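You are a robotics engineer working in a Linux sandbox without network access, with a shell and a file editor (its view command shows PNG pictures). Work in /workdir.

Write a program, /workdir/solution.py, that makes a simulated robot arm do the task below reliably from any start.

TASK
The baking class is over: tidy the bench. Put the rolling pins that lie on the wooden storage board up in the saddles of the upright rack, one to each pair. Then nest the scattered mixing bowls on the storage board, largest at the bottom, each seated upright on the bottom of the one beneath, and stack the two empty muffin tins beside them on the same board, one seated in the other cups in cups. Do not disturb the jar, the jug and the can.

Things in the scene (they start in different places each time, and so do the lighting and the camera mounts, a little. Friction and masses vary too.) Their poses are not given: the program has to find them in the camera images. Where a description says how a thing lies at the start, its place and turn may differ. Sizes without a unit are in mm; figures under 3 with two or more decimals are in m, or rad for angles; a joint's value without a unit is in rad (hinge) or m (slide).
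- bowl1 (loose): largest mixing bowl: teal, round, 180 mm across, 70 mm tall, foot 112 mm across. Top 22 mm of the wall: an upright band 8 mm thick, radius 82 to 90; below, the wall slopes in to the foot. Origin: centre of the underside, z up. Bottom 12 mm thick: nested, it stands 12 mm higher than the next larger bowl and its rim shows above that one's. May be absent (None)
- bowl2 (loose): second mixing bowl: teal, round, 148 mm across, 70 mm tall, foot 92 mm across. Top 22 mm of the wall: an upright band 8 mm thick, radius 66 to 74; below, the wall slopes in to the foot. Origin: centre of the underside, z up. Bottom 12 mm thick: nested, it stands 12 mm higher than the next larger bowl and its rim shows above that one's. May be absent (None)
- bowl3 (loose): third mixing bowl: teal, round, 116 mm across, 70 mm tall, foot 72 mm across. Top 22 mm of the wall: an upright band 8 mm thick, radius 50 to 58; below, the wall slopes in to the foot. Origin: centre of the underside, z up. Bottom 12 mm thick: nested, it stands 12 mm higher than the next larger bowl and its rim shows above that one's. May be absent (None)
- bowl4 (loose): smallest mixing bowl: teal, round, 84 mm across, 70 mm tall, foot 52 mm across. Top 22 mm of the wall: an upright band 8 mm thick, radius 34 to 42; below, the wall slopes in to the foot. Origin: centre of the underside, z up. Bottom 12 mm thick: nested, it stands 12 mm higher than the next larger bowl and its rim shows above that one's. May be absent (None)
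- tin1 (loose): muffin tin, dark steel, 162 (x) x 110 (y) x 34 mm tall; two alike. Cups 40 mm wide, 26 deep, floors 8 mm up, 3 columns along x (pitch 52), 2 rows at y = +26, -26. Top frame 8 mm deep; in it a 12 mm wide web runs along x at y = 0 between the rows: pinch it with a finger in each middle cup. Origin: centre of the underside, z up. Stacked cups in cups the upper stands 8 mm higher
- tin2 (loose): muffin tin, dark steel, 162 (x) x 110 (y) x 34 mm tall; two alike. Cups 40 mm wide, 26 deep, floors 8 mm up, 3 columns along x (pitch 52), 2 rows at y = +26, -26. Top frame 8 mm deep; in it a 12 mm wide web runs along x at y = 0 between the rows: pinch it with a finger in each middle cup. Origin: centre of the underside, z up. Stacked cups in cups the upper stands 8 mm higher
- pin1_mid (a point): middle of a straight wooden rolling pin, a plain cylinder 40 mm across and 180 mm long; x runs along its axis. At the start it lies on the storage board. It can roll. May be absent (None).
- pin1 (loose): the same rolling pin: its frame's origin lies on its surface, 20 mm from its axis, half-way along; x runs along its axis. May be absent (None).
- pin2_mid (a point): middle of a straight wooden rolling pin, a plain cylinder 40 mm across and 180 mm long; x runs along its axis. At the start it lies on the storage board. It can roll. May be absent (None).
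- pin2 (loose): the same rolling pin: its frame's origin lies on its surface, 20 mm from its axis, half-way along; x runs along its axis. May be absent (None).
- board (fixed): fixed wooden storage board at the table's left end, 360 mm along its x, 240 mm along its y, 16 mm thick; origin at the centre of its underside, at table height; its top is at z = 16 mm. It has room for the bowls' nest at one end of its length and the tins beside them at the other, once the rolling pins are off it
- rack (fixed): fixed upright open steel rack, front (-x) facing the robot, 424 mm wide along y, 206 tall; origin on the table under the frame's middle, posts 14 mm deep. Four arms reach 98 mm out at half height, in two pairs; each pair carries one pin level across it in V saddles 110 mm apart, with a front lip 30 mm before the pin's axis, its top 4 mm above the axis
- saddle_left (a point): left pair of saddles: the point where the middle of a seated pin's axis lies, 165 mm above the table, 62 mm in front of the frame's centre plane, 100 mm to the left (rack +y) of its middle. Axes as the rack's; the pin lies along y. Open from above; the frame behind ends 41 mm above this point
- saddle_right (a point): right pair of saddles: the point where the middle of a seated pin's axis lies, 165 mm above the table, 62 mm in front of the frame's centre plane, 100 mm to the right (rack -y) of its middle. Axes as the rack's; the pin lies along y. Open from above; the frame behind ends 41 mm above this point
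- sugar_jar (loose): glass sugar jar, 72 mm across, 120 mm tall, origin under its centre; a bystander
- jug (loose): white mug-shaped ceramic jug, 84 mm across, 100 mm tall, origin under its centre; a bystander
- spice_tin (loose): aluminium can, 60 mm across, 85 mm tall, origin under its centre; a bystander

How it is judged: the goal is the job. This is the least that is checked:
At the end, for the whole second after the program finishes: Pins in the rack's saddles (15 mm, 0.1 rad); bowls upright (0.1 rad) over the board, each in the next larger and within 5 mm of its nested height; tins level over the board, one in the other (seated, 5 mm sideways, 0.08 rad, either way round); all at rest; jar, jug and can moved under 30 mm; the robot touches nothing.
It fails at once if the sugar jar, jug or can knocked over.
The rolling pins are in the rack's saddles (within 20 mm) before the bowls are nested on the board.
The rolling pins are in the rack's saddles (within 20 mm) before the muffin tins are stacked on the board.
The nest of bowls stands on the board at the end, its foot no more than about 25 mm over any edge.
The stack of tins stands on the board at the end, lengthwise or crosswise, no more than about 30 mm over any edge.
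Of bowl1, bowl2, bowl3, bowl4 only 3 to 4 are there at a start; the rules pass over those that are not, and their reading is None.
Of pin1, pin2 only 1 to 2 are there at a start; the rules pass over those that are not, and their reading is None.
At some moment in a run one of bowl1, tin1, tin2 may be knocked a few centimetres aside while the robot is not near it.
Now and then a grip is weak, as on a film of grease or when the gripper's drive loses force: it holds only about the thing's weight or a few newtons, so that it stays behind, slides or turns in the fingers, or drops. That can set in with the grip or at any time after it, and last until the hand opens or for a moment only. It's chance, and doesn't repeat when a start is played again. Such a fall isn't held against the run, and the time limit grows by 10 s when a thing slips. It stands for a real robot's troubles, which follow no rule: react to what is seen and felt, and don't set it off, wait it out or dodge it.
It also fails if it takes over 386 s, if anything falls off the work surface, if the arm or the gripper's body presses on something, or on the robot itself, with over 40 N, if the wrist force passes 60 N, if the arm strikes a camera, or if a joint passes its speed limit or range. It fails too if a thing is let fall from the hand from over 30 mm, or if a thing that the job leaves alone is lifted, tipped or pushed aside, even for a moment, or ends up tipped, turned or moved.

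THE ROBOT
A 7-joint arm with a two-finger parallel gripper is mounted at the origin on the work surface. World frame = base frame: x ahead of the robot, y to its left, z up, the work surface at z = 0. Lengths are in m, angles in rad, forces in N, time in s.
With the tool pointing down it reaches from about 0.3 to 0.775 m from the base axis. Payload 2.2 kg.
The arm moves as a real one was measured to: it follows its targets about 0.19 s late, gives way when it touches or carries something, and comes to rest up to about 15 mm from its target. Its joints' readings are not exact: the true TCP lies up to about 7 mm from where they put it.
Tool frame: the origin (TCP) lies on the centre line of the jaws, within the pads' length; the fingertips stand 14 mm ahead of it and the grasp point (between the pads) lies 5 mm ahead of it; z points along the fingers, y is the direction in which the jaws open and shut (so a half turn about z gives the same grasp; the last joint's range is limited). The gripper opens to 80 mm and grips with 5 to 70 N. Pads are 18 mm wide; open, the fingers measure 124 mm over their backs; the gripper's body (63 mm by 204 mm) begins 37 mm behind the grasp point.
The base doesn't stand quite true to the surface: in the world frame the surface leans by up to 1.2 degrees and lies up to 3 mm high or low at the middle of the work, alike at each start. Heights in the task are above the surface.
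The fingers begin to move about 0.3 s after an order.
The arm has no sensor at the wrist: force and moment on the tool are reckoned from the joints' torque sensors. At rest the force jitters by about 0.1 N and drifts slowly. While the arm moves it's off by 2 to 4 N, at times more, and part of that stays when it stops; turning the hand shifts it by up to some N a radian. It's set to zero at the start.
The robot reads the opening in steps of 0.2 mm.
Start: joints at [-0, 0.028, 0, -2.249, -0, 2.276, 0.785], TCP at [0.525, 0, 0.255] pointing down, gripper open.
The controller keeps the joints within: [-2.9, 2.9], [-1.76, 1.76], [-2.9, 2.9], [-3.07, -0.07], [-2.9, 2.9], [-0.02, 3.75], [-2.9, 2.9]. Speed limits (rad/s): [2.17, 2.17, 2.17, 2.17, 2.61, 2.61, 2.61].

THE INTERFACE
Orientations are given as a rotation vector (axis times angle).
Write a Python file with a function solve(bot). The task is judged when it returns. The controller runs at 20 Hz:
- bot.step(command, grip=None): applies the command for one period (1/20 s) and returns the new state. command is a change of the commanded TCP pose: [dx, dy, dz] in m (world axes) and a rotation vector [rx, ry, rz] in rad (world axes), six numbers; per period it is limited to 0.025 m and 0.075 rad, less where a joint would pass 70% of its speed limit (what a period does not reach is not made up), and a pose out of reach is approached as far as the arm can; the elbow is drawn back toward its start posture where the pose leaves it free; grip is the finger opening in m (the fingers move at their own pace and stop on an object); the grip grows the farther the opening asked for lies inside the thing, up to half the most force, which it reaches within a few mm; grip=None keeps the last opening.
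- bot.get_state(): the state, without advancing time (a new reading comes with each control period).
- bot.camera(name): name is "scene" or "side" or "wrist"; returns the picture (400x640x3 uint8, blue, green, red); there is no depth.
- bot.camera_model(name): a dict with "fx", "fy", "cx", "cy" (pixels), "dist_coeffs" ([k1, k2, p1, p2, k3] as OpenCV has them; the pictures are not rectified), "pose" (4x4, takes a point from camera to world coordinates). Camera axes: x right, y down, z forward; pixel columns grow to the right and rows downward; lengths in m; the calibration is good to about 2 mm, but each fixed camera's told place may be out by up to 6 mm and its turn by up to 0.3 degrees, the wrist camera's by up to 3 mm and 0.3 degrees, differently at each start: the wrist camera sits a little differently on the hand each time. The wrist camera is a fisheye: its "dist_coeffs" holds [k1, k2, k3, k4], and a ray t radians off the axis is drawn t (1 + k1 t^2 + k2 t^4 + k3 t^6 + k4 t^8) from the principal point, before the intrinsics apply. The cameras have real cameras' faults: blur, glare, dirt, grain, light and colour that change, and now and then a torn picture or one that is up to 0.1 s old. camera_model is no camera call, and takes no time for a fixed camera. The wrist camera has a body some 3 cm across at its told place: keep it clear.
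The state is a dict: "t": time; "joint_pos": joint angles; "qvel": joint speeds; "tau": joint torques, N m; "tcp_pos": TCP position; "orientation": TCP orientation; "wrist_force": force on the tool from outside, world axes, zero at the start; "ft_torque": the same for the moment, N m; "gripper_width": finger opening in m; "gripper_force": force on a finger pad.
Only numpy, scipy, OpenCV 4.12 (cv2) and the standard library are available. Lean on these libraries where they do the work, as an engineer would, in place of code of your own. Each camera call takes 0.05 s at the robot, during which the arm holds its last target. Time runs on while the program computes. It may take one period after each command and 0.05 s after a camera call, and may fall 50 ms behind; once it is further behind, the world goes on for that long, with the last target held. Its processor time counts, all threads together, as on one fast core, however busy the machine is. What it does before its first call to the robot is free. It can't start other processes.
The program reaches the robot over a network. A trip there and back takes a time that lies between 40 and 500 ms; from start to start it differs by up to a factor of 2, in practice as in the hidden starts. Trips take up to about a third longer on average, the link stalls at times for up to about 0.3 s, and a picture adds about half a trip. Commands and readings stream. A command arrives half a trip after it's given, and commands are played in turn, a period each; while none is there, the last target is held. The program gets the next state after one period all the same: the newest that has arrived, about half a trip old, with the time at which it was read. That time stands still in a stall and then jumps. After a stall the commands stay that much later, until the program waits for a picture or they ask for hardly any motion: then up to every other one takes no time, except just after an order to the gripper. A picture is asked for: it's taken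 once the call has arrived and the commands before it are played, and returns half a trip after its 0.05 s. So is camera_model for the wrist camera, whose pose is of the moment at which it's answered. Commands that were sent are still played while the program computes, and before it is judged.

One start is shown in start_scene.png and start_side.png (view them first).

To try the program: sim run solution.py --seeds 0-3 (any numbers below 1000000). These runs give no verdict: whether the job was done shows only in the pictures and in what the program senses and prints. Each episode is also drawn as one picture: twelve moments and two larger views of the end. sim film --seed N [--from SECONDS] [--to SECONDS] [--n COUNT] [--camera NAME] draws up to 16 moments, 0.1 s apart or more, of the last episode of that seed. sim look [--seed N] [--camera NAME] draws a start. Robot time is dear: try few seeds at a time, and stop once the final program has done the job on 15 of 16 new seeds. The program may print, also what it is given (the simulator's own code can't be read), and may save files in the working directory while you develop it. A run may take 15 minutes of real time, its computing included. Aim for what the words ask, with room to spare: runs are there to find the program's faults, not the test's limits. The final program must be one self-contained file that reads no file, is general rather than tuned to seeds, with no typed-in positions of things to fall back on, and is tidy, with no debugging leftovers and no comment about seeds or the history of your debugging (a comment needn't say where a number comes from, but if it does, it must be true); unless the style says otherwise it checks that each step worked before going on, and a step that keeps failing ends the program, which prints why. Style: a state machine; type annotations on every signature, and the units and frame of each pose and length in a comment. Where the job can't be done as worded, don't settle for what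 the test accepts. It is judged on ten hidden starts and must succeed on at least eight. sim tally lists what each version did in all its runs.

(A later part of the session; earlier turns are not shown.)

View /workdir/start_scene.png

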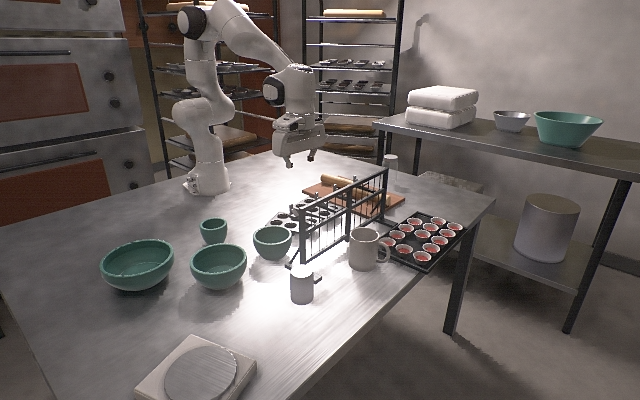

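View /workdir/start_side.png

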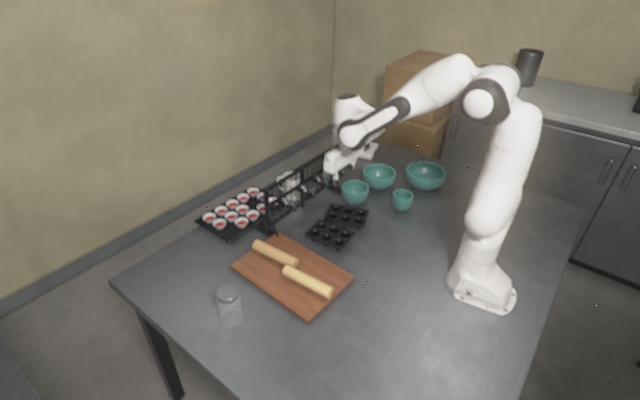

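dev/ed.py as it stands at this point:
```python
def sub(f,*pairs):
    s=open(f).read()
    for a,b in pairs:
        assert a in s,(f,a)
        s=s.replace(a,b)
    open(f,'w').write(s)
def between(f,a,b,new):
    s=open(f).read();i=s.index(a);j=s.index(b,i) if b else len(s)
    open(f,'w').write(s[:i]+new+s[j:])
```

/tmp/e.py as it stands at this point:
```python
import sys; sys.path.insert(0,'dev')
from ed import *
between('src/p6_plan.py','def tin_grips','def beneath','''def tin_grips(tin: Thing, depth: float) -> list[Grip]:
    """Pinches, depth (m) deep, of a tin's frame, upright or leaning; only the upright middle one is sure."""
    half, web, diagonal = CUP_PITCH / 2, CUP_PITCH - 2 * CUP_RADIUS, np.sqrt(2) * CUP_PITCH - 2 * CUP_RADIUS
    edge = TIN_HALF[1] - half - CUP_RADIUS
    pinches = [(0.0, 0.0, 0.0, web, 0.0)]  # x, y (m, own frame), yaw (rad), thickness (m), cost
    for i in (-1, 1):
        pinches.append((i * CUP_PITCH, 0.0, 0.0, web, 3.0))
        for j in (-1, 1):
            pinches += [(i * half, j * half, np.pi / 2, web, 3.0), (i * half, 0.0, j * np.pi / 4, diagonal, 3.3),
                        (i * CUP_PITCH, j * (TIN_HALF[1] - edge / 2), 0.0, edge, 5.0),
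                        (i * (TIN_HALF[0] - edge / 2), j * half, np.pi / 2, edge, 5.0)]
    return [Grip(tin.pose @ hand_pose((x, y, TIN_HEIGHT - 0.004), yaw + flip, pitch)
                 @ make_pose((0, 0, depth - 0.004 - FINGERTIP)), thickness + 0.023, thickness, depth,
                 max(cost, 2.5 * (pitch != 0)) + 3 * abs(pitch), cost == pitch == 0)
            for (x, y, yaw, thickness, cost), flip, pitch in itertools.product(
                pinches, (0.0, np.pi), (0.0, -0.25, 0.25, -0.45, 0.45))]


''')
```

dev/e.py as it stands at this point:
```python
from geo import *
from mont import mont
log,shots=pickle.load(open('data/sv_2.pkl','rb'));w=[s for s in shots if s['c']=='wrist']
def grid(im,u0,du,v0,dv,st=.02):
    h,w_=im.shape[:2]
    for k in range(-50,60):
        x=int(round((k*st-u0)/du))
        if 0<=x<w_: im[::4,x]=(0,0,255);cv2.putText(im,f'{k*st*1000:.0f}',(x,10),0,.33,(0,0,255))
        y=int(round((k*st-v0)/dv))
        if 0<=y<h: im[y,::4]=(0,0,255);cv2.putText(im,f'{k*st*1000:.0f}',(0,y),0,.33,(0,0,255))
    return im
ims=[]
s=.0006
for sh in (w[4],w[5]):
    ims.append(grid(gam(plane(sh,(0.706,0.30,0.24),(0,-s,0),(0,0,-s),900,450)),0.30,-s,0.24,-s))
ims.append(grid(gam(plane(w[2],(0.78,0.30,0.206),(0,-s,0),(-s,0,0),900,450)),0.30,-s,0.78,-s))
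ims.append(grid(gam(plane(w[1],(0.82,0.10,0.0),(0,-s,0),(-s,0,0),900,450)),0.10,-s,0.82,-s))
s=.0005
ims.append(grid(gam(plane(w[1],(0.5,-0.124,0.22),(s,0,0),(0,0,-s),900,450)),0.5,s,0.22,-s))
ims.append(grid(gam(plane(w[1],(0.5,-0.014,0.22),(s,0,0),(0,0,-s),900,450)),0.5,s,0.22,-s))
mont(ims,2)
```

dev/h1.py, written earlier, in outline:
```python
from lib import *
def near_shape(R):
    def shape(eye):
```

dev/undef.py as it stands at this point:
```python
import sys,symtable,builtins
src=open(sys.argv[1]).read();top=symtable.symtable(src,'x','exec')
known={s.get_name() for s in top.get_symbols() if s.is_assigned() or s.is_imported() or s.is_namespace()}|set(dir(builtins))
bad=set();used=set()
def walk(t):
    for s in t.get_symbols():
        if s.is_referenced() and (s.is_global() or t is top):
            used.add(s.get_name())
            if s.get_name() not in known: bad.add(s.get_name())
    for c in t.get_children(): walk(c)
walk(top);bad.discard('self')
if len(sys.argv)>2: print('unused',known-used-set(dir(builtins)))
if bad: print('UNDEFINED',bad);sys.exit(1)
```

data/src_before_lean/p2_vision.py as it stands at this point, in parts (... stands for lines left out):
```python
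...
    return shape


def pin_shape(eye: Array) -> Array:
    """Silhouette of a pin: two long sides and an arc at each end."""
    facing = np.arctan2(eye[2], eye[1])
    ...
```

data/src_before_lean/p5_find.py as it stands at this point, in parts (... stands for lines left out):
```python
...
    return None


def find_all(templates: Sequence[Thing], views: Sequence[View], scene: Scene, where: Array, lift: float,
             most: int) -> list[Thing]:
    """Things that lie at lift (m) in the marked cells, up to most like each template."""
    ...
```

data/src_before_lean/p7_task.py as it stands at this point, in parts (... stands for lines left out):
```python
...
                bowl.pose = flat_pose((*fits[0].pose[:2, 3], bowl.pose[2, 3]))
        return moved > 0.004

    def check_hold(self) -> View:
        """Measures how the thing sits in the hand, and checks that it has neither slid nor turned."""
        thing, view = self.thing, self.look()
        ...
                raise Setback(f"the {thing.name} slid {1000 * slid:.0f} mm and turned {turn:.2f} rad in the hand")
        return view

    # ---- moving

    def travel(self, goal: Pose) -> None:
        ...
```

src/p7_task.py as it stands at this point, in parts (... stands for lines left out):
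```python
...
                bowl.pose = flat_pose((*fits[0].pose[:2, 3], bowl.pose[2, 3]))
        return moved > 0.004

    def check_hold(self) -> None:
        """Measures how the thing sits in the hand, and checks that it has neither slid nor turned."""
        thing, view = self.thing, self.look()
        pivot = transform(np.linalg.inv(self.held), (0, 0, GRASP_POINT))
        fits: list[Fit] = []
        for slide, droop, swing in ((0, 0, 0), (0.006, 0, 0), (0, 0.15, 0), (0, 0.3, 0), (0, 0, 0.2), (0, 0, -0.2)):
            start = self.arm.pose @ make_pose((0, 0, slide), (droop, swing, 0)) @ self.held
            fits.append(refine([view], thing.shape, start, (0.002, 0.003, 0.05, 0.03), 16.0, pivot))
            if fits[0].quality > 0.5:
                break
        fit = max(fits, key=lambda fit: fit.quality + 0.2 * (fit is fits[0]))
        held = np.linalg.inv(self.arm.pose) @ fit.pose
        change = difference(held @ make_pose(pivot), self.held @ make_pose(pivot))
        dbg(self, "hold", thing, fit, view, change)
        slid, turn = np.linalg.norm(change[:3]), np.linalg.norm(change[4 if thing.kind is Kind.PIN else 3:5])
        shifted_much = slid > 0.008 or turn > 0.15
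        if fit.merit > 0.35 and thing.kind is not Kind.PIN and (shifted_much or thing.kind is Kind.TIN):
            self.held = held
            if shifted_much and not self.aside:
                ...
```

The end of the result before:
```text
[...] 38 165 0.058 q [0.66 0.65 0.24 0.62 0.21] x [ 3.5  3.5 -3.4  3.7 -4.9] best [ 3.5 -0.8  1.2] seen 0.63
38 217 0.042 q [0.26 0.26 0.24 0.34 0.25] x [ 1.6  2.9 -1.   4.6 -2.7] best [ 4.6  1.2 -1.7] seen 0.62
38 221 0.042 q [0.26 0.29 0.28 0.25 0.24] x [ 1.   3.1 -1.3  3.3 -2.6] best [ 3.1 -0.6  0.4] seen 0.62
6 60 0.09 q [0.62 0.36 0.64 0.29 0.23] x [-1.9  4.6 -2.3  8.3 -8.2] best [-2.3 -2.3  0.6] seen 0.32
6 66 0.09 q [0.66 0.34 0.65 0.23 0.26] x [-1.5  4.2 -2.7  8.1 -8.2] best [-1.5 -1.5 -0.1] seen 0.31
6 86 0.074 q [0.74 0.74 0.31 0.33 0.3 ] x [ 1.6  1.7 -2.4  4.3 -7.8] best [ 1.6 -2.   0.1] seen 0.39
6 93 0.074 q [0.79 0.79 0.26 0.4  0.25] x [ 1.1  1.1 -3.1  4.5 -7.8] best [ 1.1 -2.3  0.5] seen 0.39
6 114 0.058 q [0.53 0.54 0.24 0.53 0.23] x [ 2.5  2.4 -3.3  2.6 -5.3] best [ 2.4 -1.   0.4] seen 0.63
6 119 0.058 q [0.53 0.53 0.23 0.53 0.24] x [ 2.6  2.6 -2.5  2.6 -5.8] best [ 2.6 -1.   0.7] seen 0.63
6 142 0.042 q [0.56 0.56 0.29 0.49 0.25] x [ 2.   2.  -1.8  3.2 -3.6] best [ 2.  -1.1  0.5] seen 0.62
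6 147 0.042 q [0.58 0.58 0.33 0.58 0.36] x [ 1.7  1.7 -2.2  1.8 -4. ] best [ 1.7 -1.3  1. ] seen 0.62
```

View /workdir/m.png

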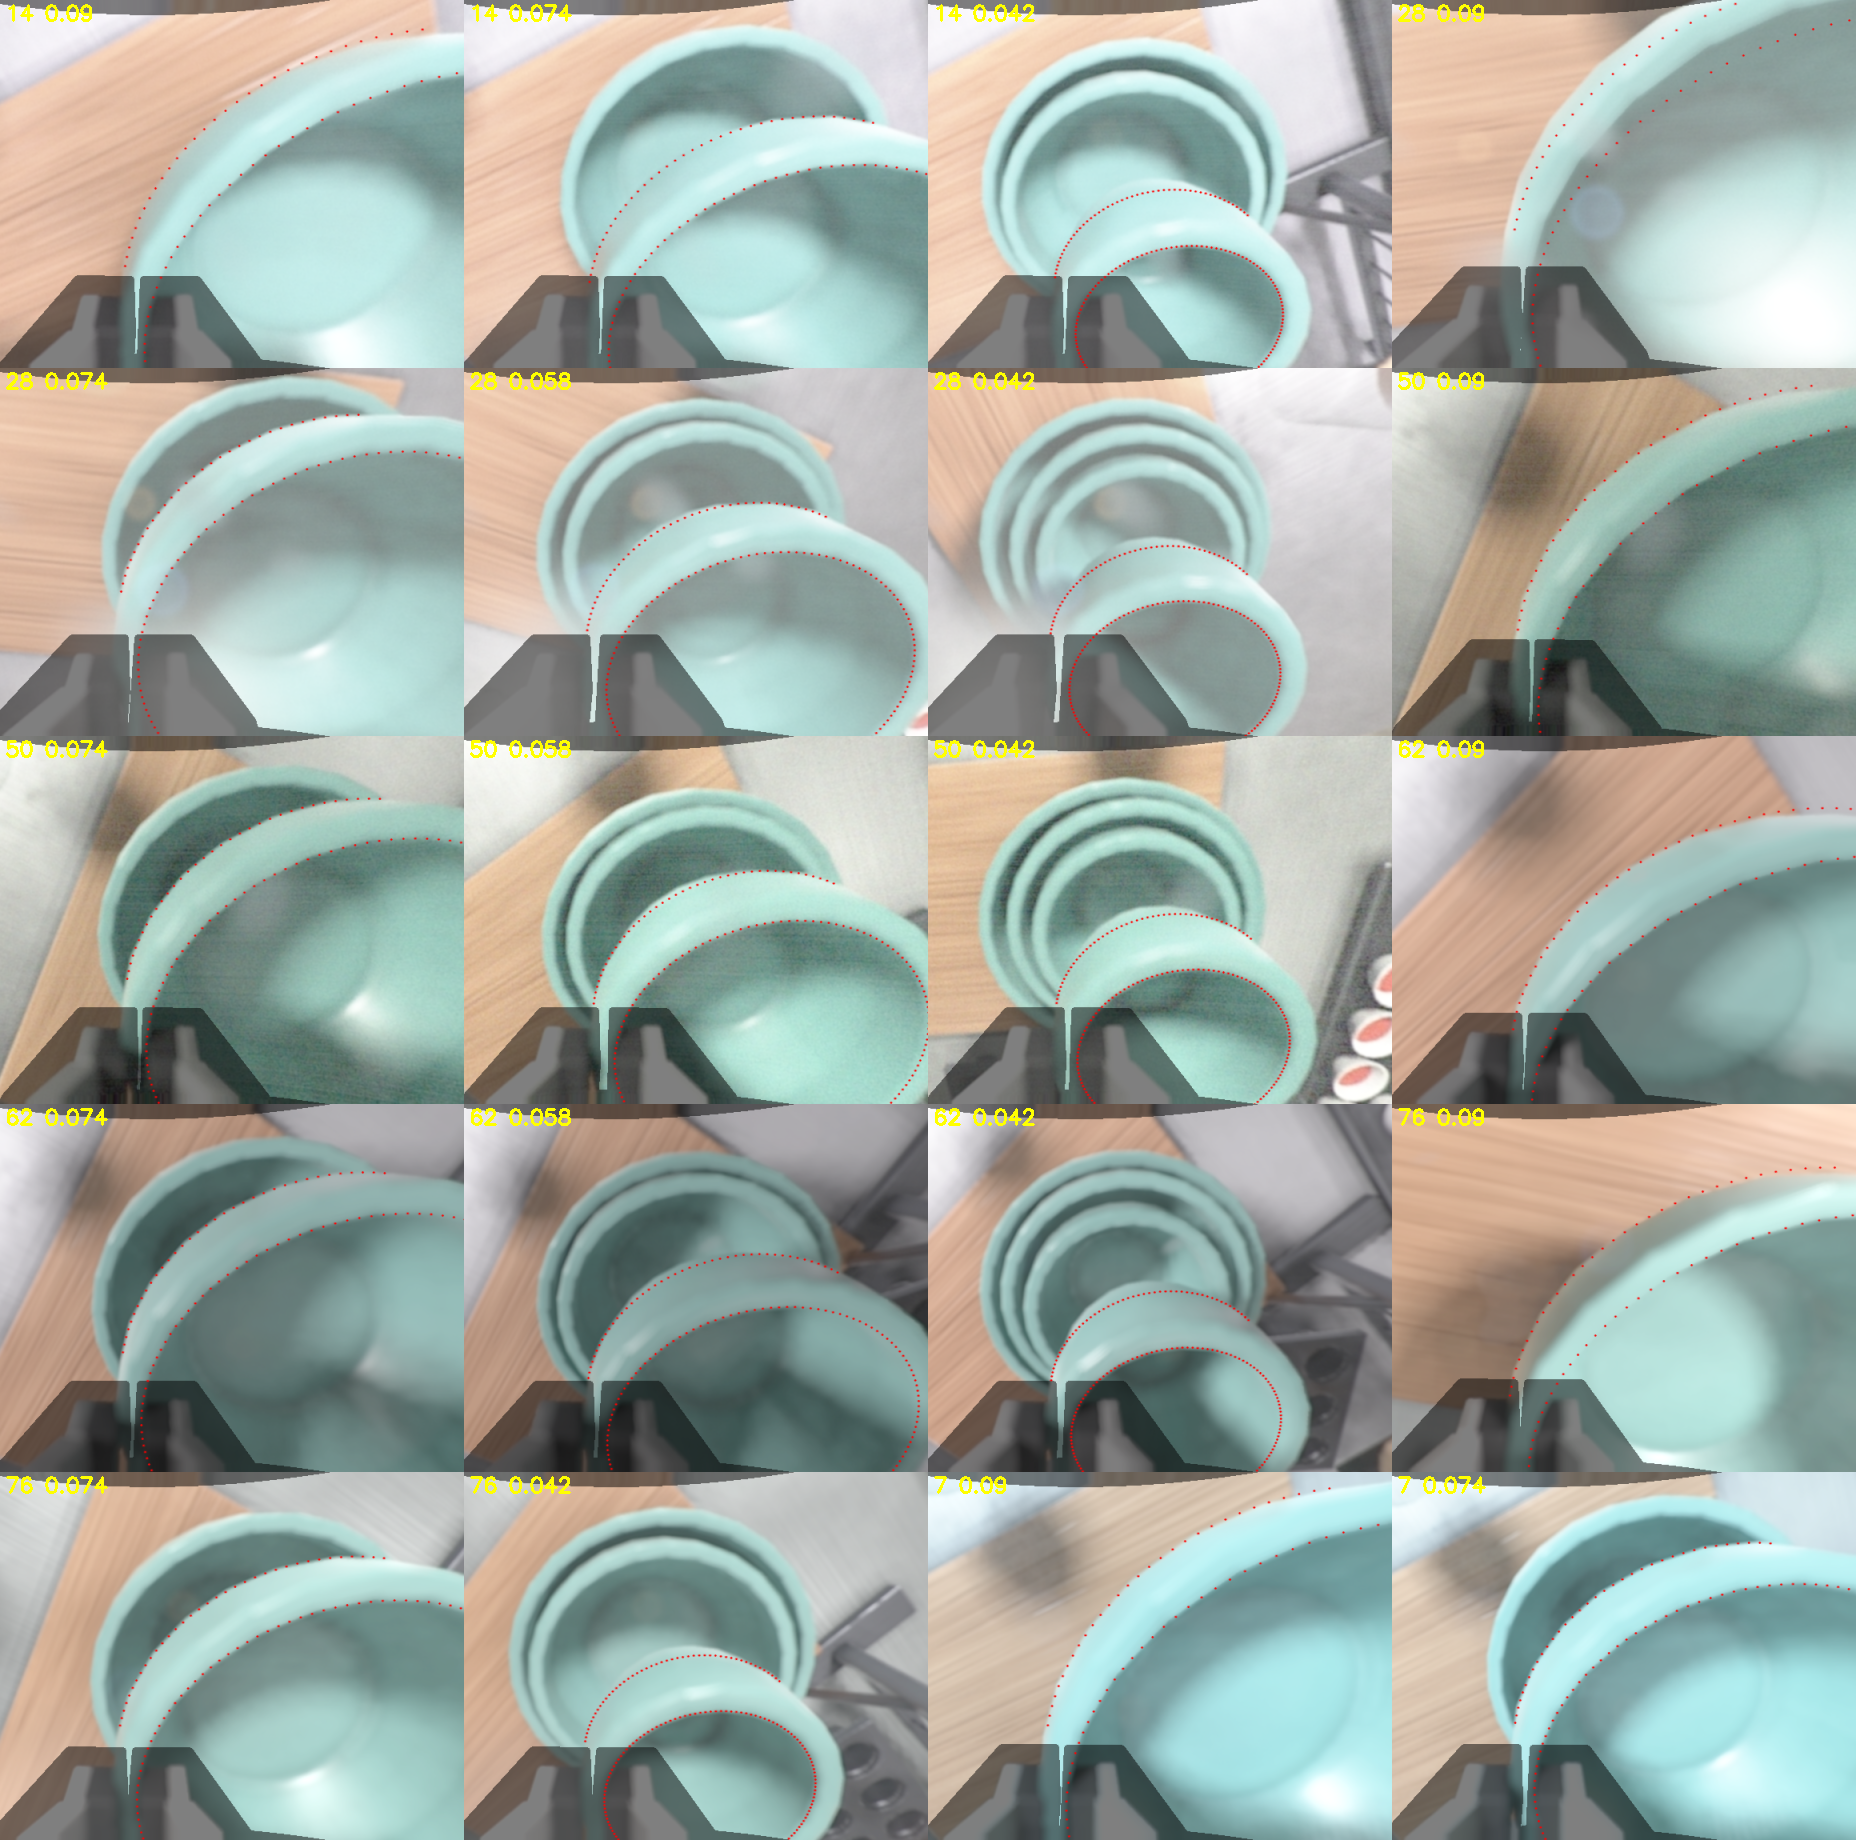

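```bash
cd /workdir && export OMP_NUM_THREADS=1 OPENBLAS_NUM_THREADS=1; cat > /tmp/e.py <<'E'
import sys; sys.path.insert(0,'dev')
from ed import *
sub('src/p2_vision.py',('''def pin_shape(''','''def held_bowl_shape(radius: float) -> Shape:
    """A bowl with the given outer radius (m) from just above: the rim's inside and the band's near foot."""
    def shape(eye: Array) -> Array:
        foot = ring(radius, BOWL_HEIGHT - BOWL_BAND, count=144)
        inner = ring(radius - BOWL_WALL - EDGE_BLEED, BOWL_HEIGHT, count=144)
        return np.vstack([foot[foot[:, :2] @ eye[:2] > radius ** 2], inner])
    return shape


def pin_shape('''))
sub('src/p5_find.py',('''def find_all(''','''def measure_held(thing: Thing, view: View, expected: Pose, pivot: Array) -> Fit:
    """Fit of a thing in the hand, which may have moved from the expected pose about the pivot (m, own frame)."""
    if thing.kind is Kind.BOWL:  # as the pads square up to its wall, it swings sideways
        shape, doubt = held_bowl_shape(thing.radius), (0.0012, 0.0012, 0.015, 0.05)
        moves = [flat_pose((0, 0, 0), swing) for swing in sorted(np.linspace(-0.175, 0.175, 11), key=abs)]
    else:  # it may slide down or tip
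        shape, doubt = thing.shape, (0.002, 0.003, 0.05, 0.03)
        moves = [make_pose((0, 0, -slide), (0, tip, 0)) for slide in (0.0, 0.005) for tip in (0.0, -0.12, 0.12)]
    fits = []
    for move in moves:
        start = expected @ make_pose(pivot) @ move @ make_pose(-pivot)
        fits.append(refine([view], shape, start, doubt, 16.0, pivot))
        if fits[-1].quality > 0.6:
            break
    return max(fits, key=lambda fit: fit.quality + 0.05 * (fit is fits[0]))


def find_all('''))
between('src/p7_task.py','    def check_hold','    # ---- moving','''    def check_hold(self) -> None:
        """Measures how the thing sits in the hand, and checks that it has neither slid nor tipped."""
        thing, view = self.thing, self.look()
        pivot = transform(np.linalg.inv(self.held), (0, 0, GRASP_POINT))
        fit = measure_held(thing, view, self.arm.pose @ self.held, pivot)
        held = np.linalg.inv(self.arm.pose) @ fit.pose
        change = difference(held @ make_pose(pivot), self.held @ make_pose(pivot))
        dbg(self, "hold", thing, fit, view, change)
        slid, tipped = np.linalg.norm(change[:3]), np.linalg.norm(change[3:5])
        if fit.quality > 0.42:
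            self.held = held
            if (slid > 0.008 or tipped > 0.15) and not self.aside:
                raise Setback(f"the {thing.name} slid {1000 * slid:.0f} mm and tipped {tipped:.2f} rad in the hand")
        elif fit.quality < 0.3 and not self.aside and self.setbacks[thing] < 2:  # after that, blame the picture
            raise Setback(f"the {thing.name} is not seen to sit in the hand as it was gripped")

''')
E
python3 /tmp/e.py; cat > dev/h2.py <<'E'
from h1 import *
for sd,n,v,R,held,truth in holds():
    pivot=transform(np.linalg.inv(held),(0,0,GRASP_POINT));t=time.process_time()
    f=measure_held(Thing('',Kind.BOWL,np.eye(4),R),v,n['tool']@held,pivot);h=np.linalg.inv(n['tool'])@f.pose
    print(f"{sd}@{n['t']:.0f} q{f.quality:.2f} x{(h-held)[0,3]*1e3:.0f} t{tilt_of(np.linalg.inv(held)@h):.2f} {time.process_time()-t:.2f}s",end=' | ')
E
python3 dev/h2.py; cat > dev/build.sh <<'E'
#!/bin/bash
cd /workdir; cat src/p*.py | grep -v 'dbg(' > solution.py
python3 dev/undef.py solution.py unused; awk 'length>120{print FILENAME": "FNR": "length}' solution.py; wc -l solution.py
E
chmod +x dev/build.sh; echo; dev/build.sh; sed -n '/^# -* grips and places/,$p' solution.py
```

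```text
14@82 q0.64 x1 t0.00 0.02s | 14@88 q0.71 x1 t0.00 0.01s | 14@108 q0.64 x-6 t0.00 0.04s | 14@114 q0.70 x-8 t0.01 0.06s | 14@146 q0.66 x-0 t0.00 0.01s | 14@150 q0.67 x-1 t0.01 0.04s | 28@103 q0.70 x14 t0.00 0.09s | 28@110 q0.78 x14 t0.00 0.09s | 28@132 q0.68 x9 t0.01 0.07s | 28@139 q0.82 x10 t0.01 0.07s | 28@160 q0.58 x-0 t0.01 0.14s | 28@166 q0.63 x-0 t0.01 0.04s | 28@187 q0.52 x1 t0.01 0.14s | 28@194 q0.59 x1 t0.01 0.14s | 50@83 q0.62 x3 t0.00 0.02s | 50@88 q0.67 x2 t0.01 0.02s | 50@109 q0.77 x6 t0.02 0.05s | 50@115 q0.75 x6 t0.01 0.04s | 50@134 q0.59 x1 t0.01 0.04s | 50@138 q0.64 x0 t0.01 0.01s | 50@159 q0.65 x2 t0.01 0.01s | 50@164 q0.62 x2 t0.01 0.01s | 62@87 q0.62 x-9 t0.00 0.05s | 62@93 q0.66 x-9 t0.00 0.06s | 62@113 q0.75 x7 t0.01 0.05s | 62@120 q0.83 x6 t0.02 0.05s | 62@141 q0.57 x-2 t0.01 0.09s | 62@147 q0.52 x-2 t0.01 0.14s | 62@168 q0.45 x0 t0.01 0.13s | 62@173 q0.45 x1 t0.01 0.14s | 76@114 q0.61 x-8 t0.00 0.06s | 76@122 q0.57 x-9 t0.01 0.12s | 76@141 q0.37 x13 t0.01 0.12s | 76@157 q0.79 x-0 t0.02 0.01s | 76@164 q0.83 x0 t0.01 0.01s | 76@184 q0.64 x1 t0.01 0.02s | 76@189 q0.64 x0 t0.01 0.02s | 7@86 q0.65 x3 t0.01 0.02s | 7@93 q0.72 x3 t0.01 0.03s | 7@113 q0.80 x4 t0.02 0.03s | 7@119 q0.82 x4 t0.01 0.02s | 7@167 q0.50 x1 t0.01 0.14s | 7@183 q0.54 x1 t0.00 0.14s | 7@189 q0.48 x1 t0.00 0.14s | 38@103 q0.77 x3 t0.01 0.02s | 38@108 q0.77 x3 t0.02 0.02s | 38@132 q0.70 x-2 t0.00 0.02s | 38@139 q0.69 x-3 t0.01 0.02s | 38@160 q0.59 x5 t0.00 0.14s | 38@165 q0.65 x4 t0.01 0.02s | 38@217 q0.38 x7 t0.02 0.15s | 38@221 q0.39 x6 t0.02 0.12s | 6@60 q0.64 x-2 t0.00 0.01s | 6@66 q0.65 x-2 t0.00 0.01s | 6@86 q0.75 x1 t0.01 0.01s | 6@93 q0.79 x1 t0.01 0.01s | 6@114 q0.52 x2 t0.01 0.13s | 6@119 q0.52 x2 t0.01 0.12s | 6@142 q0.55 x2 t0.01 0.13s | 6@147 q0.57 x2 t0.01 0.12s | 
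unused {'solve', 'Pose', 'Shape', 'Iterable', 'Any', 'annotations', 'Slerp', 'Sequence'}
solution.py: 1203: 121
solution.py: 1213: 122
solution.py: 1243: 122
1708 solution.py
# ---------------------------------------------------------------- grips and places

NEST_X, STACK_X = 0.095, -0.113  # m, board frame, whose x points away from the robot
RACK_LEAN = 0.35  # rad by which the hand leans away from the rack's frame


@dataclass
class Grip:
    """A way to take hold of a thing."""
    tool: Pose
    opening: float  # m, of the fingers on the way in and out
    thickness: float  # m, of what the fingers close on
    depth: float  # m that the fingertips reach below the thing's top
    handicap: float = 0.0  # cost of choosing it over the best of its kind
    sure: bool = True  # false if it will only do for moving the thing to a better spot


def pin_grips(pin: Thing) -> list[Grip]:
    """Grips across a pin, at or near its middle: upright, or rolled about its axis and so shallower."""
    styles = ((0.0, 0.066, GRASP_POINT, 0.0), (0.0, 0.052, GRASP_POINT, 0.2),  # roll (rad), opening, height (m), cost
              (-0.22, 0.052, 0.009, 1.2), (0.22, 0.052, 0.009, 1.2))
    return [Grip(pin.pose @ make_pose((along, 0, 0), (roll, 0, 0)) @ hand_pose((0, 0, height), yaw),
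                 opening, 2 * PIN_RADIUS, PIN_RADIUS + FINGERTIP - height, cost + 25 * abs(along))
            for along, (roll, opening, height, cost), yaw in itertools.product(
                (0.0, -0.014, 0.014, -0.028, 0.028), styles, (0.0, np.pi))]


def bowl_grips(bowl: Thing, depth: float) -> list[Grip]:
    """Grips all round a bowl's rim: upright, the fingertips depth (m) below it, or leaning along the wall."""
    def grip(depth: float, yaw: float, flip: float, pitch: float) -> Grip:
        tips = (0.0, bowl.radius - BOWL_WALL / 2, BOWL_HEIGHT - depth)
        tool = bowl.pose @ flat_pose((0, 0, 0), yaw) @ hand_pose(tips, flip, pitch) @ make_pose((0, 0, -FINGERTIP))
        return Grip(tool, 0.040 if pitch else 0.030, BOWL_WALL, depth, (3 + 2 * abs(pitch)) * (pitch != 0), pitch == 0)

    yaws = np.arange(0, 2 * np.pi, np.pi / 12)
    return [grip(depth, yaw, 0.0, 0.0) for yaw in yaws] + [
        grip(0.010, yaw, flip, sign * pitch)
        for yaw, flip, sign, pitch in itertools.product(yaws, (0.0, np.pi), (-1, 1), (0.35, 0.55, 0.7, 0.8))]


def tin_grips(tin: Thing, depth: float) -> list[Grip]:
    """Pinches, depth (m) deep, of a tin's frame, upright or leaning; only the upright middle one is sure."""
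    half, web, diagonal = CUP_PITCH / 2, CUP_PITCH - 2 * CUP_RADIUS, np.sqrt(2) * CUP_PITCH - 2 * CUP_RADIUS
    edge = TIN_HALF[1] - half - CUP_RADIUS
    pinches = [(0.0, 0.0, 0.0, web, 0.0)]  # x, y (m, own frame), yaw (rad), thickness (m), cost
    for i in (-1, 1):
        pinches.append((i * CUP_PITCH, 0.0, 0.0, web, 3.0))
        for j in (-1, 1):
            pinches += [(i * half, j * half, np.pi / 2, web, 3.0), (i * half, 0.0, j * np.pi / 4, diagonal, 3.3),
                        (i * CUP_PITCH, j * (TIN_HALF[1] - edge / 2), 0.0, edge, 5.0),
                        (i * (TIN_HALF[0] - edge / 2), j * half, np.pi / 2, edge, 5.0)]
    return [Grip(tin.pose @ hand_pose((x, y, TIN_HEIGHT - 0.004), yaw + flip, pitch)
                 @ make_pose((0, 0, depth - 0.004 - FINGERTIP)), thickness + 0.023, thickness, depth,
                 max(cost, 2.5 * (pitch != 0)) + 3 * abs(pitch), cost == pitch == 0)
            for (x, y, yaw, thickness, cost), flip, pitch in itertools.product(
                pinches, (0.0, np.pi), (0.0, -0.25, 0.25, -0.45, 0.45))]


def beneath(thing: Thing, scene: Scene) -> list[Thing]:
    """The others of its kind that a bowl or tin lies in or on."""
    return [other for other in scene.all_of(thing.kind) if thing.kind is not Kind.PIN and other is not thing
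            and other.pose[2, 3] < thing.pose[2, 3] and coincide(thing, other)]


def best_grip(thing: Thing, scene: Scene, tool: Pose | None = None) -> tuple[Grip | None, float]:
    """The handiest grip on a thing, for a hand that comes from a tool pose, and its cost."""
    pile = beneath(thing, scene)
    if thing.kind is Kind.BOWL:
        # In a nest only the top BOWL_FLOOR of the wall is free for the outer finger.
        grips = bowl_grips(thing, BOWL_FLOOR - 0.001 if pile or scene.placed(Kind.BOWL) else BOWL_BAND - 0.004)
    else:
        grips = pin_grips(thing) if thing.kind is Kind.PIN else tin_grips(thing, TIN_STEP - 0.001 if pile else 0.014)
    obstacles, body = scene.obstacles(thing, *pile), transform(thing.pose, thing.body)
    obstacles = obstacles[np.linalg.norm(obstacles[:, :2] - thing.top[:2], axis=1) < 0.26]
    best, least = None, np.inf
    for grip in sorted(grips, key=lambda grip: grip.handicap):
        if grip.handicap >= least:
            break
        cost = (grip.handicap + awkwardness(grip.tool, HAND + fingers(grip.opening), obstacles)
                + 0.1 * abs(wrist_angle(grip.tool) + 0.5) + (0 if tool is None else 0.2 * turn_between(grip.tool, tool)))
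        if cost < least and hand_room(grip.tool, HAND, body) > 0 and attainable(grip.tool):
            best, least = grip, cost
    return best, least


def free_spots(thing: Thing, here: Pose, scene: Scene) -> list[tuple[Pose, float]]:
    """Level poses for a thing on the bare surface near here, each with a cost for distance and lack of room."""
    blocks, body_points, spots = scene.blocks(thing), thing.body[::3], []
    azimuth = np.arctan2(here[1, 3], here[0, 3])
    for radius, swing, turn in itertools.product(np.arange(0.39, 0.67, 0.03), np.arange(-0.8, 0.6, 0.06), (0, -0.4, 0.4)):
        pose = flat_pose((0, 0, 0), azimuth + swing) @ flat_pose((radius, 0, thing.rest), yaw_of(here) - azimuth + turn)
        if pose[0, 3] > 0.3 and scene.before_rack(pose[:3, 3]):
            body = transform(pose, body_points)
            gaps = [block.distance(body).min() for block in blocks]
            if min(gaps) > 0.012:
                # The hand needs room to grip it again, more so next to what is tall.
                lack = max(min(block.top / 2, 0.07) + 0.02 - gap for block, gap in zip(blocks, gaps))
                spots.append((pose, 5 * spacing(pose, here) + 80 * max(0.0, lack)))
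    return spots


def homes(thing: Thing, held: Pose, scene: Scene) -> list[tuple[Pose, float]]:
    """Poses in which a thing, held at a pose in the tool frame, belongs, each with a cost of choosing it."""
    below = scene.placed(thing.kind)
    if thing.kind is Kind.PIN:
        saddles = (scene.rack @ make_pose(saddle, (0, -RACK_LEAN, 0)) for saddle in SADDLES)
        free = next(saddle for saddle in saddles if all(spacing(saddle, pin.pose) > 0.1 for pin in below))
        roll = make_pose((0, 0, 0), (-np.arctan2(held[2, 1], -held[2, 2]), 0, 0))
        return [(free @ flat_pose((0, 0, 0), yaw) @ roll, 0.0) for yaw in (np.pi / 2, -np.pi / 2)]
    if thing.kind is Kind.BOWL:
        centre = below[-1].top if below else transform(scene.board, (NEST_X, 0.005, 0.0))
        height = BOARD_HEIGHT + len(below) * BOWL_FLOOR
        return [(flat_pose((*centre[:2], height), yaw), 0.0) for yaw in np.arange(0, 2 * np.pi, np.pi / 12)]
    if below:
        # With the hand turned as it was for the lower tin, the camera's and the arm's errors cancel.
        seat = flat_pose((*below[0].pose[:2, 3], BOARD_HEIGHT + TIN_STEP), yaw_of(below[0].pose))
        return [(seat, 0.0), (seat @ flat_pose((0, 0, 0), np.pi), 3.0)]
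    crosswise = [((STACK_X, y), yaw, 10 * abs(y)) for y in (0.0, -0.028, 0.028) for yaw in (np.pi / 2, -np.pi / 2)]
    lengthwise = [((-0.094, y), yaw, 2.0) for y in (0.0, -0.055, 0.055) for yaw in (0.0, np.pi)]
    return [(scene.board @ flat_pose((*centre, BOARD_HEIGHT), yaw), cost) for centre, yaw, cost in crosswise + lengthwise]


def best_place(thing: Thing, held: Pose, tool: Pose, grip: Grip, scene: Scene, aside: bool) -> Pose:
    """The handiest pose to set a thing down in, at home or else aside; held is its pose in the tool frame."""
    places = free_spots(thing, tool @ held, scene) if aside else homes(thing, held, scene)
    pile = [] if aside or thing.kind is Kind.PIN else scene.placed(thing.kind)
    obstacles = scene.obstacles(thing, *pile)
    tall = [block for block in scene.blocks(thing, *pile) if block.top > BOARD_HEIGHT]
    parts = HAND if thing.kind is Kind.PIN else HAND + fingers(grip.opening)
    best, least = None, np.inf
    for pose, cost in sorted(places, key=lambda place: place[1]):
        if cost >= least:
            break
        release = pose @ np.linalg.inv(held)
        cost += awkwardness(release, parts, obstacles) + 0.25 * turn_between(release, tool)
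        if thing.kind is Kind.TIN:
            cost += cramping(clearance(transform(pose, thing.body), tall))
        if cost < least and attainable(release):
            best, least = pose, cost
    if best is None:
        raise Setback(f"there is no room to set the {thing.name} down")
    return best


def overhang_of(thing: Thing, scene: Scene, allowed: float) -> str:
    """Says so if the foot of a bowl or tin stands more than allowed (m) over the board's edge."""
    overhang = scene.board_block.distance(transform(thing.pose, thing.body[thing.body[:, 2] == 0])).max()
    return f"stands {1000 * overhang:.0f} mm over the board's edge" if overhang > allowed else ""


def fault_of(thing: Thing, scene: Scene) -> str:
    """What is wrong with where a pin, or the top bowl or tin, lies; empty if it is where it belongs."""
    if thing.kind is Kind.PIN:
        local = np.linalg.inv(scene.rack) @ thing.pose
        off = min((local[:3, 3] - saddle for saddle in SADDLES), key=np.linalg.norm)
        seated = np.all(np.abs(off) < (0.007, 0.010, 0.012)) and abs(local[1, 0]) > np.cos(0.08)
        return "" if seated else f"is not seated in the saddles, but {np.round(1000 * off)} mm off"
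    below = [other for other in scene.placed(thing.kind) if other is not thing]
    step = BOWL_FLOOR if thing.kind is Kind.BOWL else TIN_STEP
    high = thing.pose[2, 3] - (below[-1].pose[2, 3] + step if below else BOARD_HEIGHT)
    if tilt_of(thing.pose) > 0.075 or abs(high) > 0.0045:
        return f"is tilted by {tilt_of(thing.pose):.2f} rad and lies {1000 * high:.0f} mm too high"
    if not below:
        return overhang_of(thing, scene, 0.005)
    off = spacing(thing.pose, below[-1].pose)
    room = below[-1].radius - thing.radius if thing.kind is Kind.BOWL else 0.012
    return f"lies {1000 * off:.0f} mm off the one beneath" if off > room else ""


def viewpoint(thing: Thing, yaw: float, scene: Scene) -> Pose:
    """Tool pose at a yaw (rad) from which the wrist camera sees all of a thing, clear of the rack."""
    distance = 0.22 if thing.kind is Kind.PIN else 0.18
    outward = unit(thing.top * (1, 1, 0))
    radius = np.hypot(*thing.top[:2])
    upright = hand_pose((0, 0, distance), yaw) @ make_pose((0.012, 0, 0))
    least = np.clip((radius - np.clip(radius, 0.36, 0.64)) / distance, -0.4, 0.4)
    for lean in np.arange(least, 0.46, 0.05):
        tool = make_pose(thing.top, lean * np.cross(outward, (0, 0, 1))) @ upright
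        x, y, _ = transform(np.linalg.inv(scene.rack) @ tool, (0.086, 0.0, -0.079))  # the camera, rack frame
        if x < -0.12 or abs(y) > 0.26 or thing.top[2] > 0.14:
            break
    return tool


# ---------------------------------------------------------------- the job

class State(Enum):
    SURVEY = auto()  # find everything
    CHOOSE = auto()  # take on the next thing
    LOCATE = auto()  # measure it from close by and choose a grip
    GRASP = auto()  # take hold of it and lift it
    CARRY = auto()  # bring it above its place
    PLACE = auto()  # set it down and let go
    VERIFY = auto()  # see that it is where it belongs
    INSPECT = auto()  # look over the work done so far
    RECOVER = auto()  # empty the hand and back off after a setback
    DONE = auto()
    FAILED = auto()


# Tool poses from which the wrist camera looks over the bench's thirds, in the order of the tour.
OVERVIEWS = (("middle", hand_pose((0.47, 0.02, 0.40), 0.0, 0.15)),
             ("right", hand_pose((0.43, -0.33, 0.43), 0.0, 0.18)),
             ("right", hand_pose((0.50, -0.30, 0.42), 0.0, 0.45)),
             ("middle", hand_pose((0.52, 0.05, 0.42), 0.0, 0.45)),
             ("left", hand_pose((0.45, 0.29, 0.44), 0.0, 0.30)),
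             ("left", hand_pose((0.45, 0.42, 0.43), 0.0, 0.42)))
MOST_SETBACKS = 4  # per thing; one more ends the program
CARRY_HEIGHT = 0.050  # m under a carried thing: a short fall, yet above any tin
CARRY_MARGIN = 0.018  # m between a carried thing and what it passes
CREEP = 0.003  # m that the hand goes on with each correction as it lines up
FIRM = 24.0  # N on a pad below which a grip is not fit for lifting
KNOCK = 0.045  # m by which a thing may have been pushed since it was last seen


class Tidier:
    """The state machine. Each state's method does its step, checks it and names the next state."""

    scene: Scene
    thing: Thing  # the one being dealt with
    grip: Grip
    target: Pose  # where the thing is to lie
    view: View  # the wrist camera's latest

    def __init__(self, bot: Any) -> None:
        self.bot, self.arm = bot, Arm(bot)
< truncated lines 233-326 >
...   fit = measure_held(thing, view, self.arm.pose @ self.held, pivot)
        held = np.linalg.inv(self.arm.pose) @ fit.pose
        change = difference(held @ make_pose(pivot), self.held @ make_pose(pivot))
        slid, tipped = np.linalg.norm(change[:3]), np.linalg.norm(change[3:5])
        if fit.quality > 0.42:
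            self.held = held
            if (slid > 0.008 or tipped > 0.15) and not self.aside:
                raise Setback(f"the {thing.name} slid {1000 * slid:.0f} mm and tipped {tipped:.2f} rad in the hand")
        elif fit.quality < 0.3 and not self.aside and self.setbacks[thing] < 2:  # after that, blame the picture
            raise Setback(f"the {thing.name} is not seen to sit in the hand as it was gripped")

    # ---- moving

    def travel(self, goal: Pose) -> None:
        """Moves the empty hand to a tool pose, over whatever is in the way."""
        start = self.arm.goal
        if size_of(difference(goal, start)) > 0.002:
            floor = min(start[2, 3], goal[2, 3])
            stops = route(start, goal, hand_points(self.arm.opening), self.scene.blocks(), floor, 0.025)
            self.arm.move(*stops, goal, speed=0.28)

    def watch_grip(self, width: float, wary: bool) -> None:
        """Raises a Setback if the thing, gripped at width (m), slips, or already if the grip weakens when wary."""
        arm, name = self.arm, self.thing.name
        if arm.width < 0.6 * self.grip.thickness or (abs(arm.width - width) > 0.003 and not self.aside):
            raise Setback(f"the {name} slipped in the fingers")
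        if wary and max(arm.squeezes) < FIRM:
            raise Setback(f"the grip on the {name} is weak, at {arm.squeeze:.0f} N")

    def let_go(self) -> None:
        """Opens the fingers and draws them back out of the thing."""
        arm, grip = self.arm, self.grip
        arm.watch, self.held = None, None
        arm.set_fingers(grip.thickness + 0.015 if grip.sure and self.thing.kind is not Kind.TIN else grip.opening)
        self.back_off(grip.depth + 0.022)

    def back_off(self, rise: float) -> None:
        """Draws the empty hand back along its fingers until they have risen by rise (m) and are under open sky."""
        arm = self.arm
        arm.move(self.in_the_open(backed(arm.goal, rise)), speed=0.08, rounding=0.3)
        arm.opening = FULL_OPEN

    def in_the_open(self, tool: Pose) -> Pose:
        """The tool pose, drawn back along its z as far as it takes to have nothing above the hand."""
        points, blocks = hand_points(self.arm.opening), self.scene.blocks()
        for _ in range(15):
            if clearance(transform(tool, points), blocks) > 0.003:
                break
            tool = tool @ make_pose((0, 0, -0.01))
        return tool

    # ---- the states

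    def survey(self) -> State:
        """Looks over the bench, finds the camera's true place on the hand by the fingers, then the things."""
        shots, fixed = [], []
        for part, tool in OVERVIEWS:
            self.arm.move(shifted(tool, np.array([-0.01, 0.01, 0.01]) * self.setbacks[None]))
            shots.append((part, self.picture(), self.arm.pose))
            if part == "right" and not fixed:
                fixed = [View(self.bot.camera(name), self.lenses[name], pose)
                         for name, pose in self.fixed_poses.items()]
        fingers = refine([View(picture, self.lenses["wrist"], self.mount) for _, picture, _ in shots],
                         finger_shape, np.eye(4), (0.003, 0.003, 1e-5, 0.002), 16.0)
        if fingers.quality > 0.35:
            self.mount = np.linalg.inv(fingers.pose) @ self.mount
        views = {name: [self.wrist_view(picture, tool) for part, picture, tool in shots if part == name]
                 for name in ("right", "middle", "left")}
        self.scene = read_scene(**views, fixed=fixed)
        pins, bowls, tins = (len(self.scene.all_of(kind)) for kind in Kind)
        found = f"pins: {pins}, bowls: {bowls}, tins: {tins}"
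        if pins < 1 or bowls < 3 or tins < 2:
            raise Setback(f"too few things were found ({found})")
        self.say(f"found {found}")
        return State.CHOOSE

    def choose(self) -> State:
        """Takes on the next thing (pins, bowls from the largest, tins, the handier first), or what lies on it."""
        self.subject = None
        for kind in Kind:
            things = self.scene.all_of(kind)
            waiting = [thing for thing in things if not thing.done]
            if kind in self.doubted and len(waiting) < len(things) and (kind is not Kind.PIN or not waiting):
                return State.INSPECT
            if kind is not Kind.BOWL and len(waiting) > 1:
                waiting.sort(key=lambda thing: best_grip(thing, self.scene)[1])
            if waiting:
                pile = [thing for thing in waiting if thing is waiting[0] or waiting[0] in beneath(thing, self.scene)]
                self.thing = self.subject = max(pile, key=lambda thing: thing.pose[2, 3])
                return State.LOCATE
        self.doubted = set(Kind)
        return State.INSPECT

    def locate(self) -> State:
        """Measures the thing with the hand turned as it will grip, until it lies where it was expected."""
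        thing = self.thing
        for _ in range(4):
            before, (grip, _) = thing.pose, best_grip(thing, self.scene)
            if not self.examine(thing, yaw_of(grip.tool) if grip else 0.0):
                self.hunt(thing)
            elif spacing(thing.pose, before) < 0.025:
                grip, cost = best_grip(thing, self.scene, self.arm.goal)
                if grip is None:
                    raise Setback(f"there is no room to grip the {thing.name}")
                self.grip, self.target = grip, thing.pose
                self.aside = not grip.sure or bool(beneath(thing, self.scene))
                return State.GRASP
        raise Setback(f"the {thing.name} could not be measured")

    def grasp(self) -> State:
        """Goes down into the grip, closes, lifts a little and checks the hold."""
        arm, thing, grip = self.arm, self.thing, self.grip
        arm.opening = grip.opening
        hover = backed(grip.tool, grip.depth + 0.018)
        self.travel(self.in_the_open(hover))
        if size_of(difference(hover, arm.goal)) > 0.002:
            arm.move(hover, speed=0.06, rounding=0.3)
        arm.settle(0.003 if thing.kind is Kind.PIN else 0.002, CREEP * hover[:3, 2])
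        if arm.advance(grip.tool, 0.03) and difference(grip.tool, arm.pose)[:3] @ hover[:3, 2] > 0.004:
            raise Setback(f"the hand met something on its way to the {thing.name}")
        arm.settle(0.003 if thing.kind is Kind.PIN else 0.002)
        arm.set_fingers(0.0)
        if not grip.thickness - 0.004 < arm.width < (grip.thickness + 0.005 if grip.sure else grip.opening - 0.004):
            raise Setback(f"the fingers closed to {1000 * arm.width:.0f} mm on the {thing.name}")
        if thing.kind is not Kind.BOWL:
            thing.pose = facing(thing.pose, yaw_of(grip.tool))
        # Closing squares the thing to the jaws and draws it in between them.
        self.held = np.linalg.inv(grip.tool) @ thing.pose
        self.held[[0, 2], 3] += (np.linalg.inv(arm.pose) @ grip.tool)[[0, 2], 3]
        arm.watch = partial(self.watch_grip, arm.width, True)
        arm.move(arm.goal @ make_pose((0, 0, CARRY_MARGIN / arm.goal[2, 2])), speed=0.06, rounding=0.3)
        self.check_hold()
        return State.CARRY

    def carry(self) -> State:
        """Brings the thing above its place, as low over the bench as what lies between allows."""
        arm, thing, scene = self.arm, self.thing, self.scene
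        below = [] if self.aside or thing.kind is Kind.PIN else scene.placed(thing.kind)
        # Only a bowl swings down in a weak grip, and the camera sees too little of it to tell how far.
        arm.watch = partial(self.watch_grip, arm.width, thing.kind is Kind.BOWL and not self.aside)
        load = transform(self.held, thing.body)
        for stop in way_out(arm.goal, hand_points(arm.width), load, scene.blocks(thing), yaw_of(scene.rack) + np.pi):
            arm.move(stop, speed=0.06, rounding=0.3)
        self.target = best_place(thing, self.held, arm.goal, self.grip, scene, self.aside)
        release = self.target @ np.linalg.inv(self.held)
        floor = arm.goal[2, 3] - transform(arm.goal, load)[:, 2].min() + CARRY_HEIGHT
        blocks = scene.blocks(thing) + [replace(other.block, rounding=other.radius + KNOCK) for other in below]
        stops = route(arm.goal, shifted(release, (0, 0, CARRY_MARGIN)),
                      np.vstack([hand_points(arm.width), load]), blocks, floor, CARRY_MARGIN)
        if stops[0][2, 3] > arm.goal[2, 3] + 0.02:
            arm.move(stops[0], speed=0.15, rounding=0.3)
        arm.move(*stops, speed=0.2)
        self.check_hold()
        return State.CARRY if self.follow_nest(self.view.without([transform(arm.pose, load)]), below) else State.PLACE

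    def place(self) -> State:
        """Lines the thing up, lowers it until it stands, lets go and backs off."""
        arm, thing = self.arm, self.thing
        arm.watch = partial(self.watch_grip, arm.width, False)
        release = self.target @ np.linalg.inv(self.held)
        stacking = thing.kind is Kind.TIN and bool(self.scene.placed(Kind.TIN)) and not self.aside
        above = TIN_HEIGHT - TIN_STEP + 0.002 if stacking else 0.014 if thing.kind is Kind.PIN else 0.008
        arm.move(shifted(release, (0, 0, above + 4 * CREEP)), speed=0.1, rounding=0.4)
        arm.settle(0.0012 if stacking else 0.002, np.array([0, 0, -CREEP]))
        # The fingertips meet the lower tin's web a little before the upper tin is seated.
        lowest = shifted(release, (0, 0, (self.grip.depth - TIN_STEP) * stacking))
        for _ in range(3):  # a thing that hangs a little askew touches early and comes straight when pressed
            touched = arm.advance(shifted(lowest, (0, 0, -0.004)), 0.02)
            if not touched or arm.pose[2, 3] < lowest[2, 3] + 0.003:
                break
        if arm.pose[2, 3] > lowest[2, 3] + 0.012 and not self.aside:
            raise Setback(f"the {thing.name} stuck above its place")
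        # Fingers that still press on what is beneath would drag it along as they open.
        arm.move(shifted(arm.goal, (0, 0, max(0.0, lowest[2, 3] - arm.goal[2, 3]))), rounding=0.2)
        thing.pose = flat_pose((*(arm.pose @ self.held)[:2, 3], self.target[2, 3]), yaw_of(self.target))
        self.let_go()
        return State.CHOOSE if self.aside else State.VERIFY

    def verify(self) -> State:
        """Looks at the thing in its place."""
        thing = self.thing
        if not self.examine(thing, yaw_of(self.arm.goal)):
            raise Setback(f"the {thing.name} is not seen in its place")
        self.follow_nest(self.view, self.scene.placed(thing.kind))
        if fault := fault_of(thing, self.scene):
            raise Setback(f"the {thing.name} {fault}")
        thing.done = True
        self.say(f"the {thing.name} is in place")
        return State.CHOOSE

    def inspect(self) -> State:
        """Measures the doubted work again; whatever is not as it should be is to be done anew."""
        scene = self.scene
        finished = all(thing.done for thing in scene.things) and self.doubted == set(Kind)
        for kind in (Kind.TIN, Kind.BOWL, Kind.PIN):
            things = scene.placed(kind)
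            if kind in self.doubted and things:
                (self.inspect_pins if kind is Kind.PIN else self.inspect_pile)(things)
            self.doubted.discard(kind)
        return State.DONE if finished and all(thing.done for thing in scene.things) else State.CHOOSE

    def inspect_pins(self, pins: Sequence[Thing]) -> None:
        """Sees that the pins are still in the rack and, until it is built on, that the board is bare."""
        scene = self.scene
        self.travel(hand_pose(transform(scene.rack, (-0.21, 0.17, 0.42)), 0.0, 0.35))
        view = self.look()
        for pin in pins:
            if measure(pin, view, scene, within(pin.pose, 0.02), [pin.pose[2, 3] - pin.rest]) is None:
                self.undo(pin, "" if self.examine(pin, yaw_of(pin.pose)) and not fault_of(pin, scene)
                          else "is no longer in its saddles")
        if len(scene.all_of(Kind.PIN)) < len(SADDLES) and not scene.placed(Kind.BOWL):
            scene.things += find_pins([view.without(scene.overhangs())], scene)[:1]

    def inspect_pile(self, pile: Sequence[Thing]) -> None:
        """Measures the nest or the stack again, following it if it has been pushed as a whole."""
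        top, before = pile[-1], pile[-1].pose
        if not self.examine(top, yaw_of(before) if top.kind is Kind.TIN else yaw_of(self.arm.goal)):
            self.undo(top, "is not seen in its place")
            return
        if top.kind is Kind.BOWL:
            self.follow_nest(self.view, pile[:-1])
        elif abs(top.pose[2, 3] - before[2, 3]) < 0.004:
            pile[0].pose = flat_pose((*top.pose[:2, 3], pile[0].pose[2, 3]), yaw_of(top.pose))
        overhang = overhang_of(pile[0], self.scene, 0.018)
        for thing in pile:
            self.undo(thing, overhang or (fault_of(top, self.scene) if thing is top else ""))

    def undo(self, thing: Thing, fault: str) -> None:
        """Puts a thing back on the list of things to do, if it has a fault."""
        if fault:
            thing.done = False
            self.say(f"the {thing.name} {fault}")

    def recover(self) -> State:
        """Sets down what the hand still holds, or else opens the hand and backs off."""
        arm = self.arm
        arm.wait(0.5)
        arm.trim = np.zeros(6)
        if self.held is None:
            if arm.opening == 0.0:
                self.let_go()
            else:
                self.back_off(0.04)
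            return State.CHOOSE
        thing, here = self.thing, arm.pose @ self.held
        if arm.width > 0.6 * self.grip.thickness:
            just_lifted = np.linalg.norm((arm.goal - self.grip.tool)[:3, 3]) < 2 * CARRY_MARGIN
            if not just_lifted and not self.aside:
                self.aside = True
                self.doubted.add(thing.kind)
                return State.CARRY
            arm.advance(self.grip.tool if just_lifted else shifted(arm.goal, (0, 0, thing.rest - here[2, 3])), 0.03)
        elif not self.aside and spacing(here, self.target) < 0.015 < spacing(thing.pose, self.target):
            thing.pose = self.target  # it may well have dropped into its place
            self.let_go()
            return State.VERIFY
        thing.pose = flat_pose((*here[:2, 3], self.scene.support(here) + thing.rest), yaw_of(here))
        if self.scene.board_block.distance(here[:3, 3]) < 0.1:
            self.doubted |= {Kind.BOWL, Kind.TIN}
        self.let_go()
        return State.CHOOSE


def solve(bot: Any) -> None:
    """Does the job."""
    Tidier(bot).run()
```

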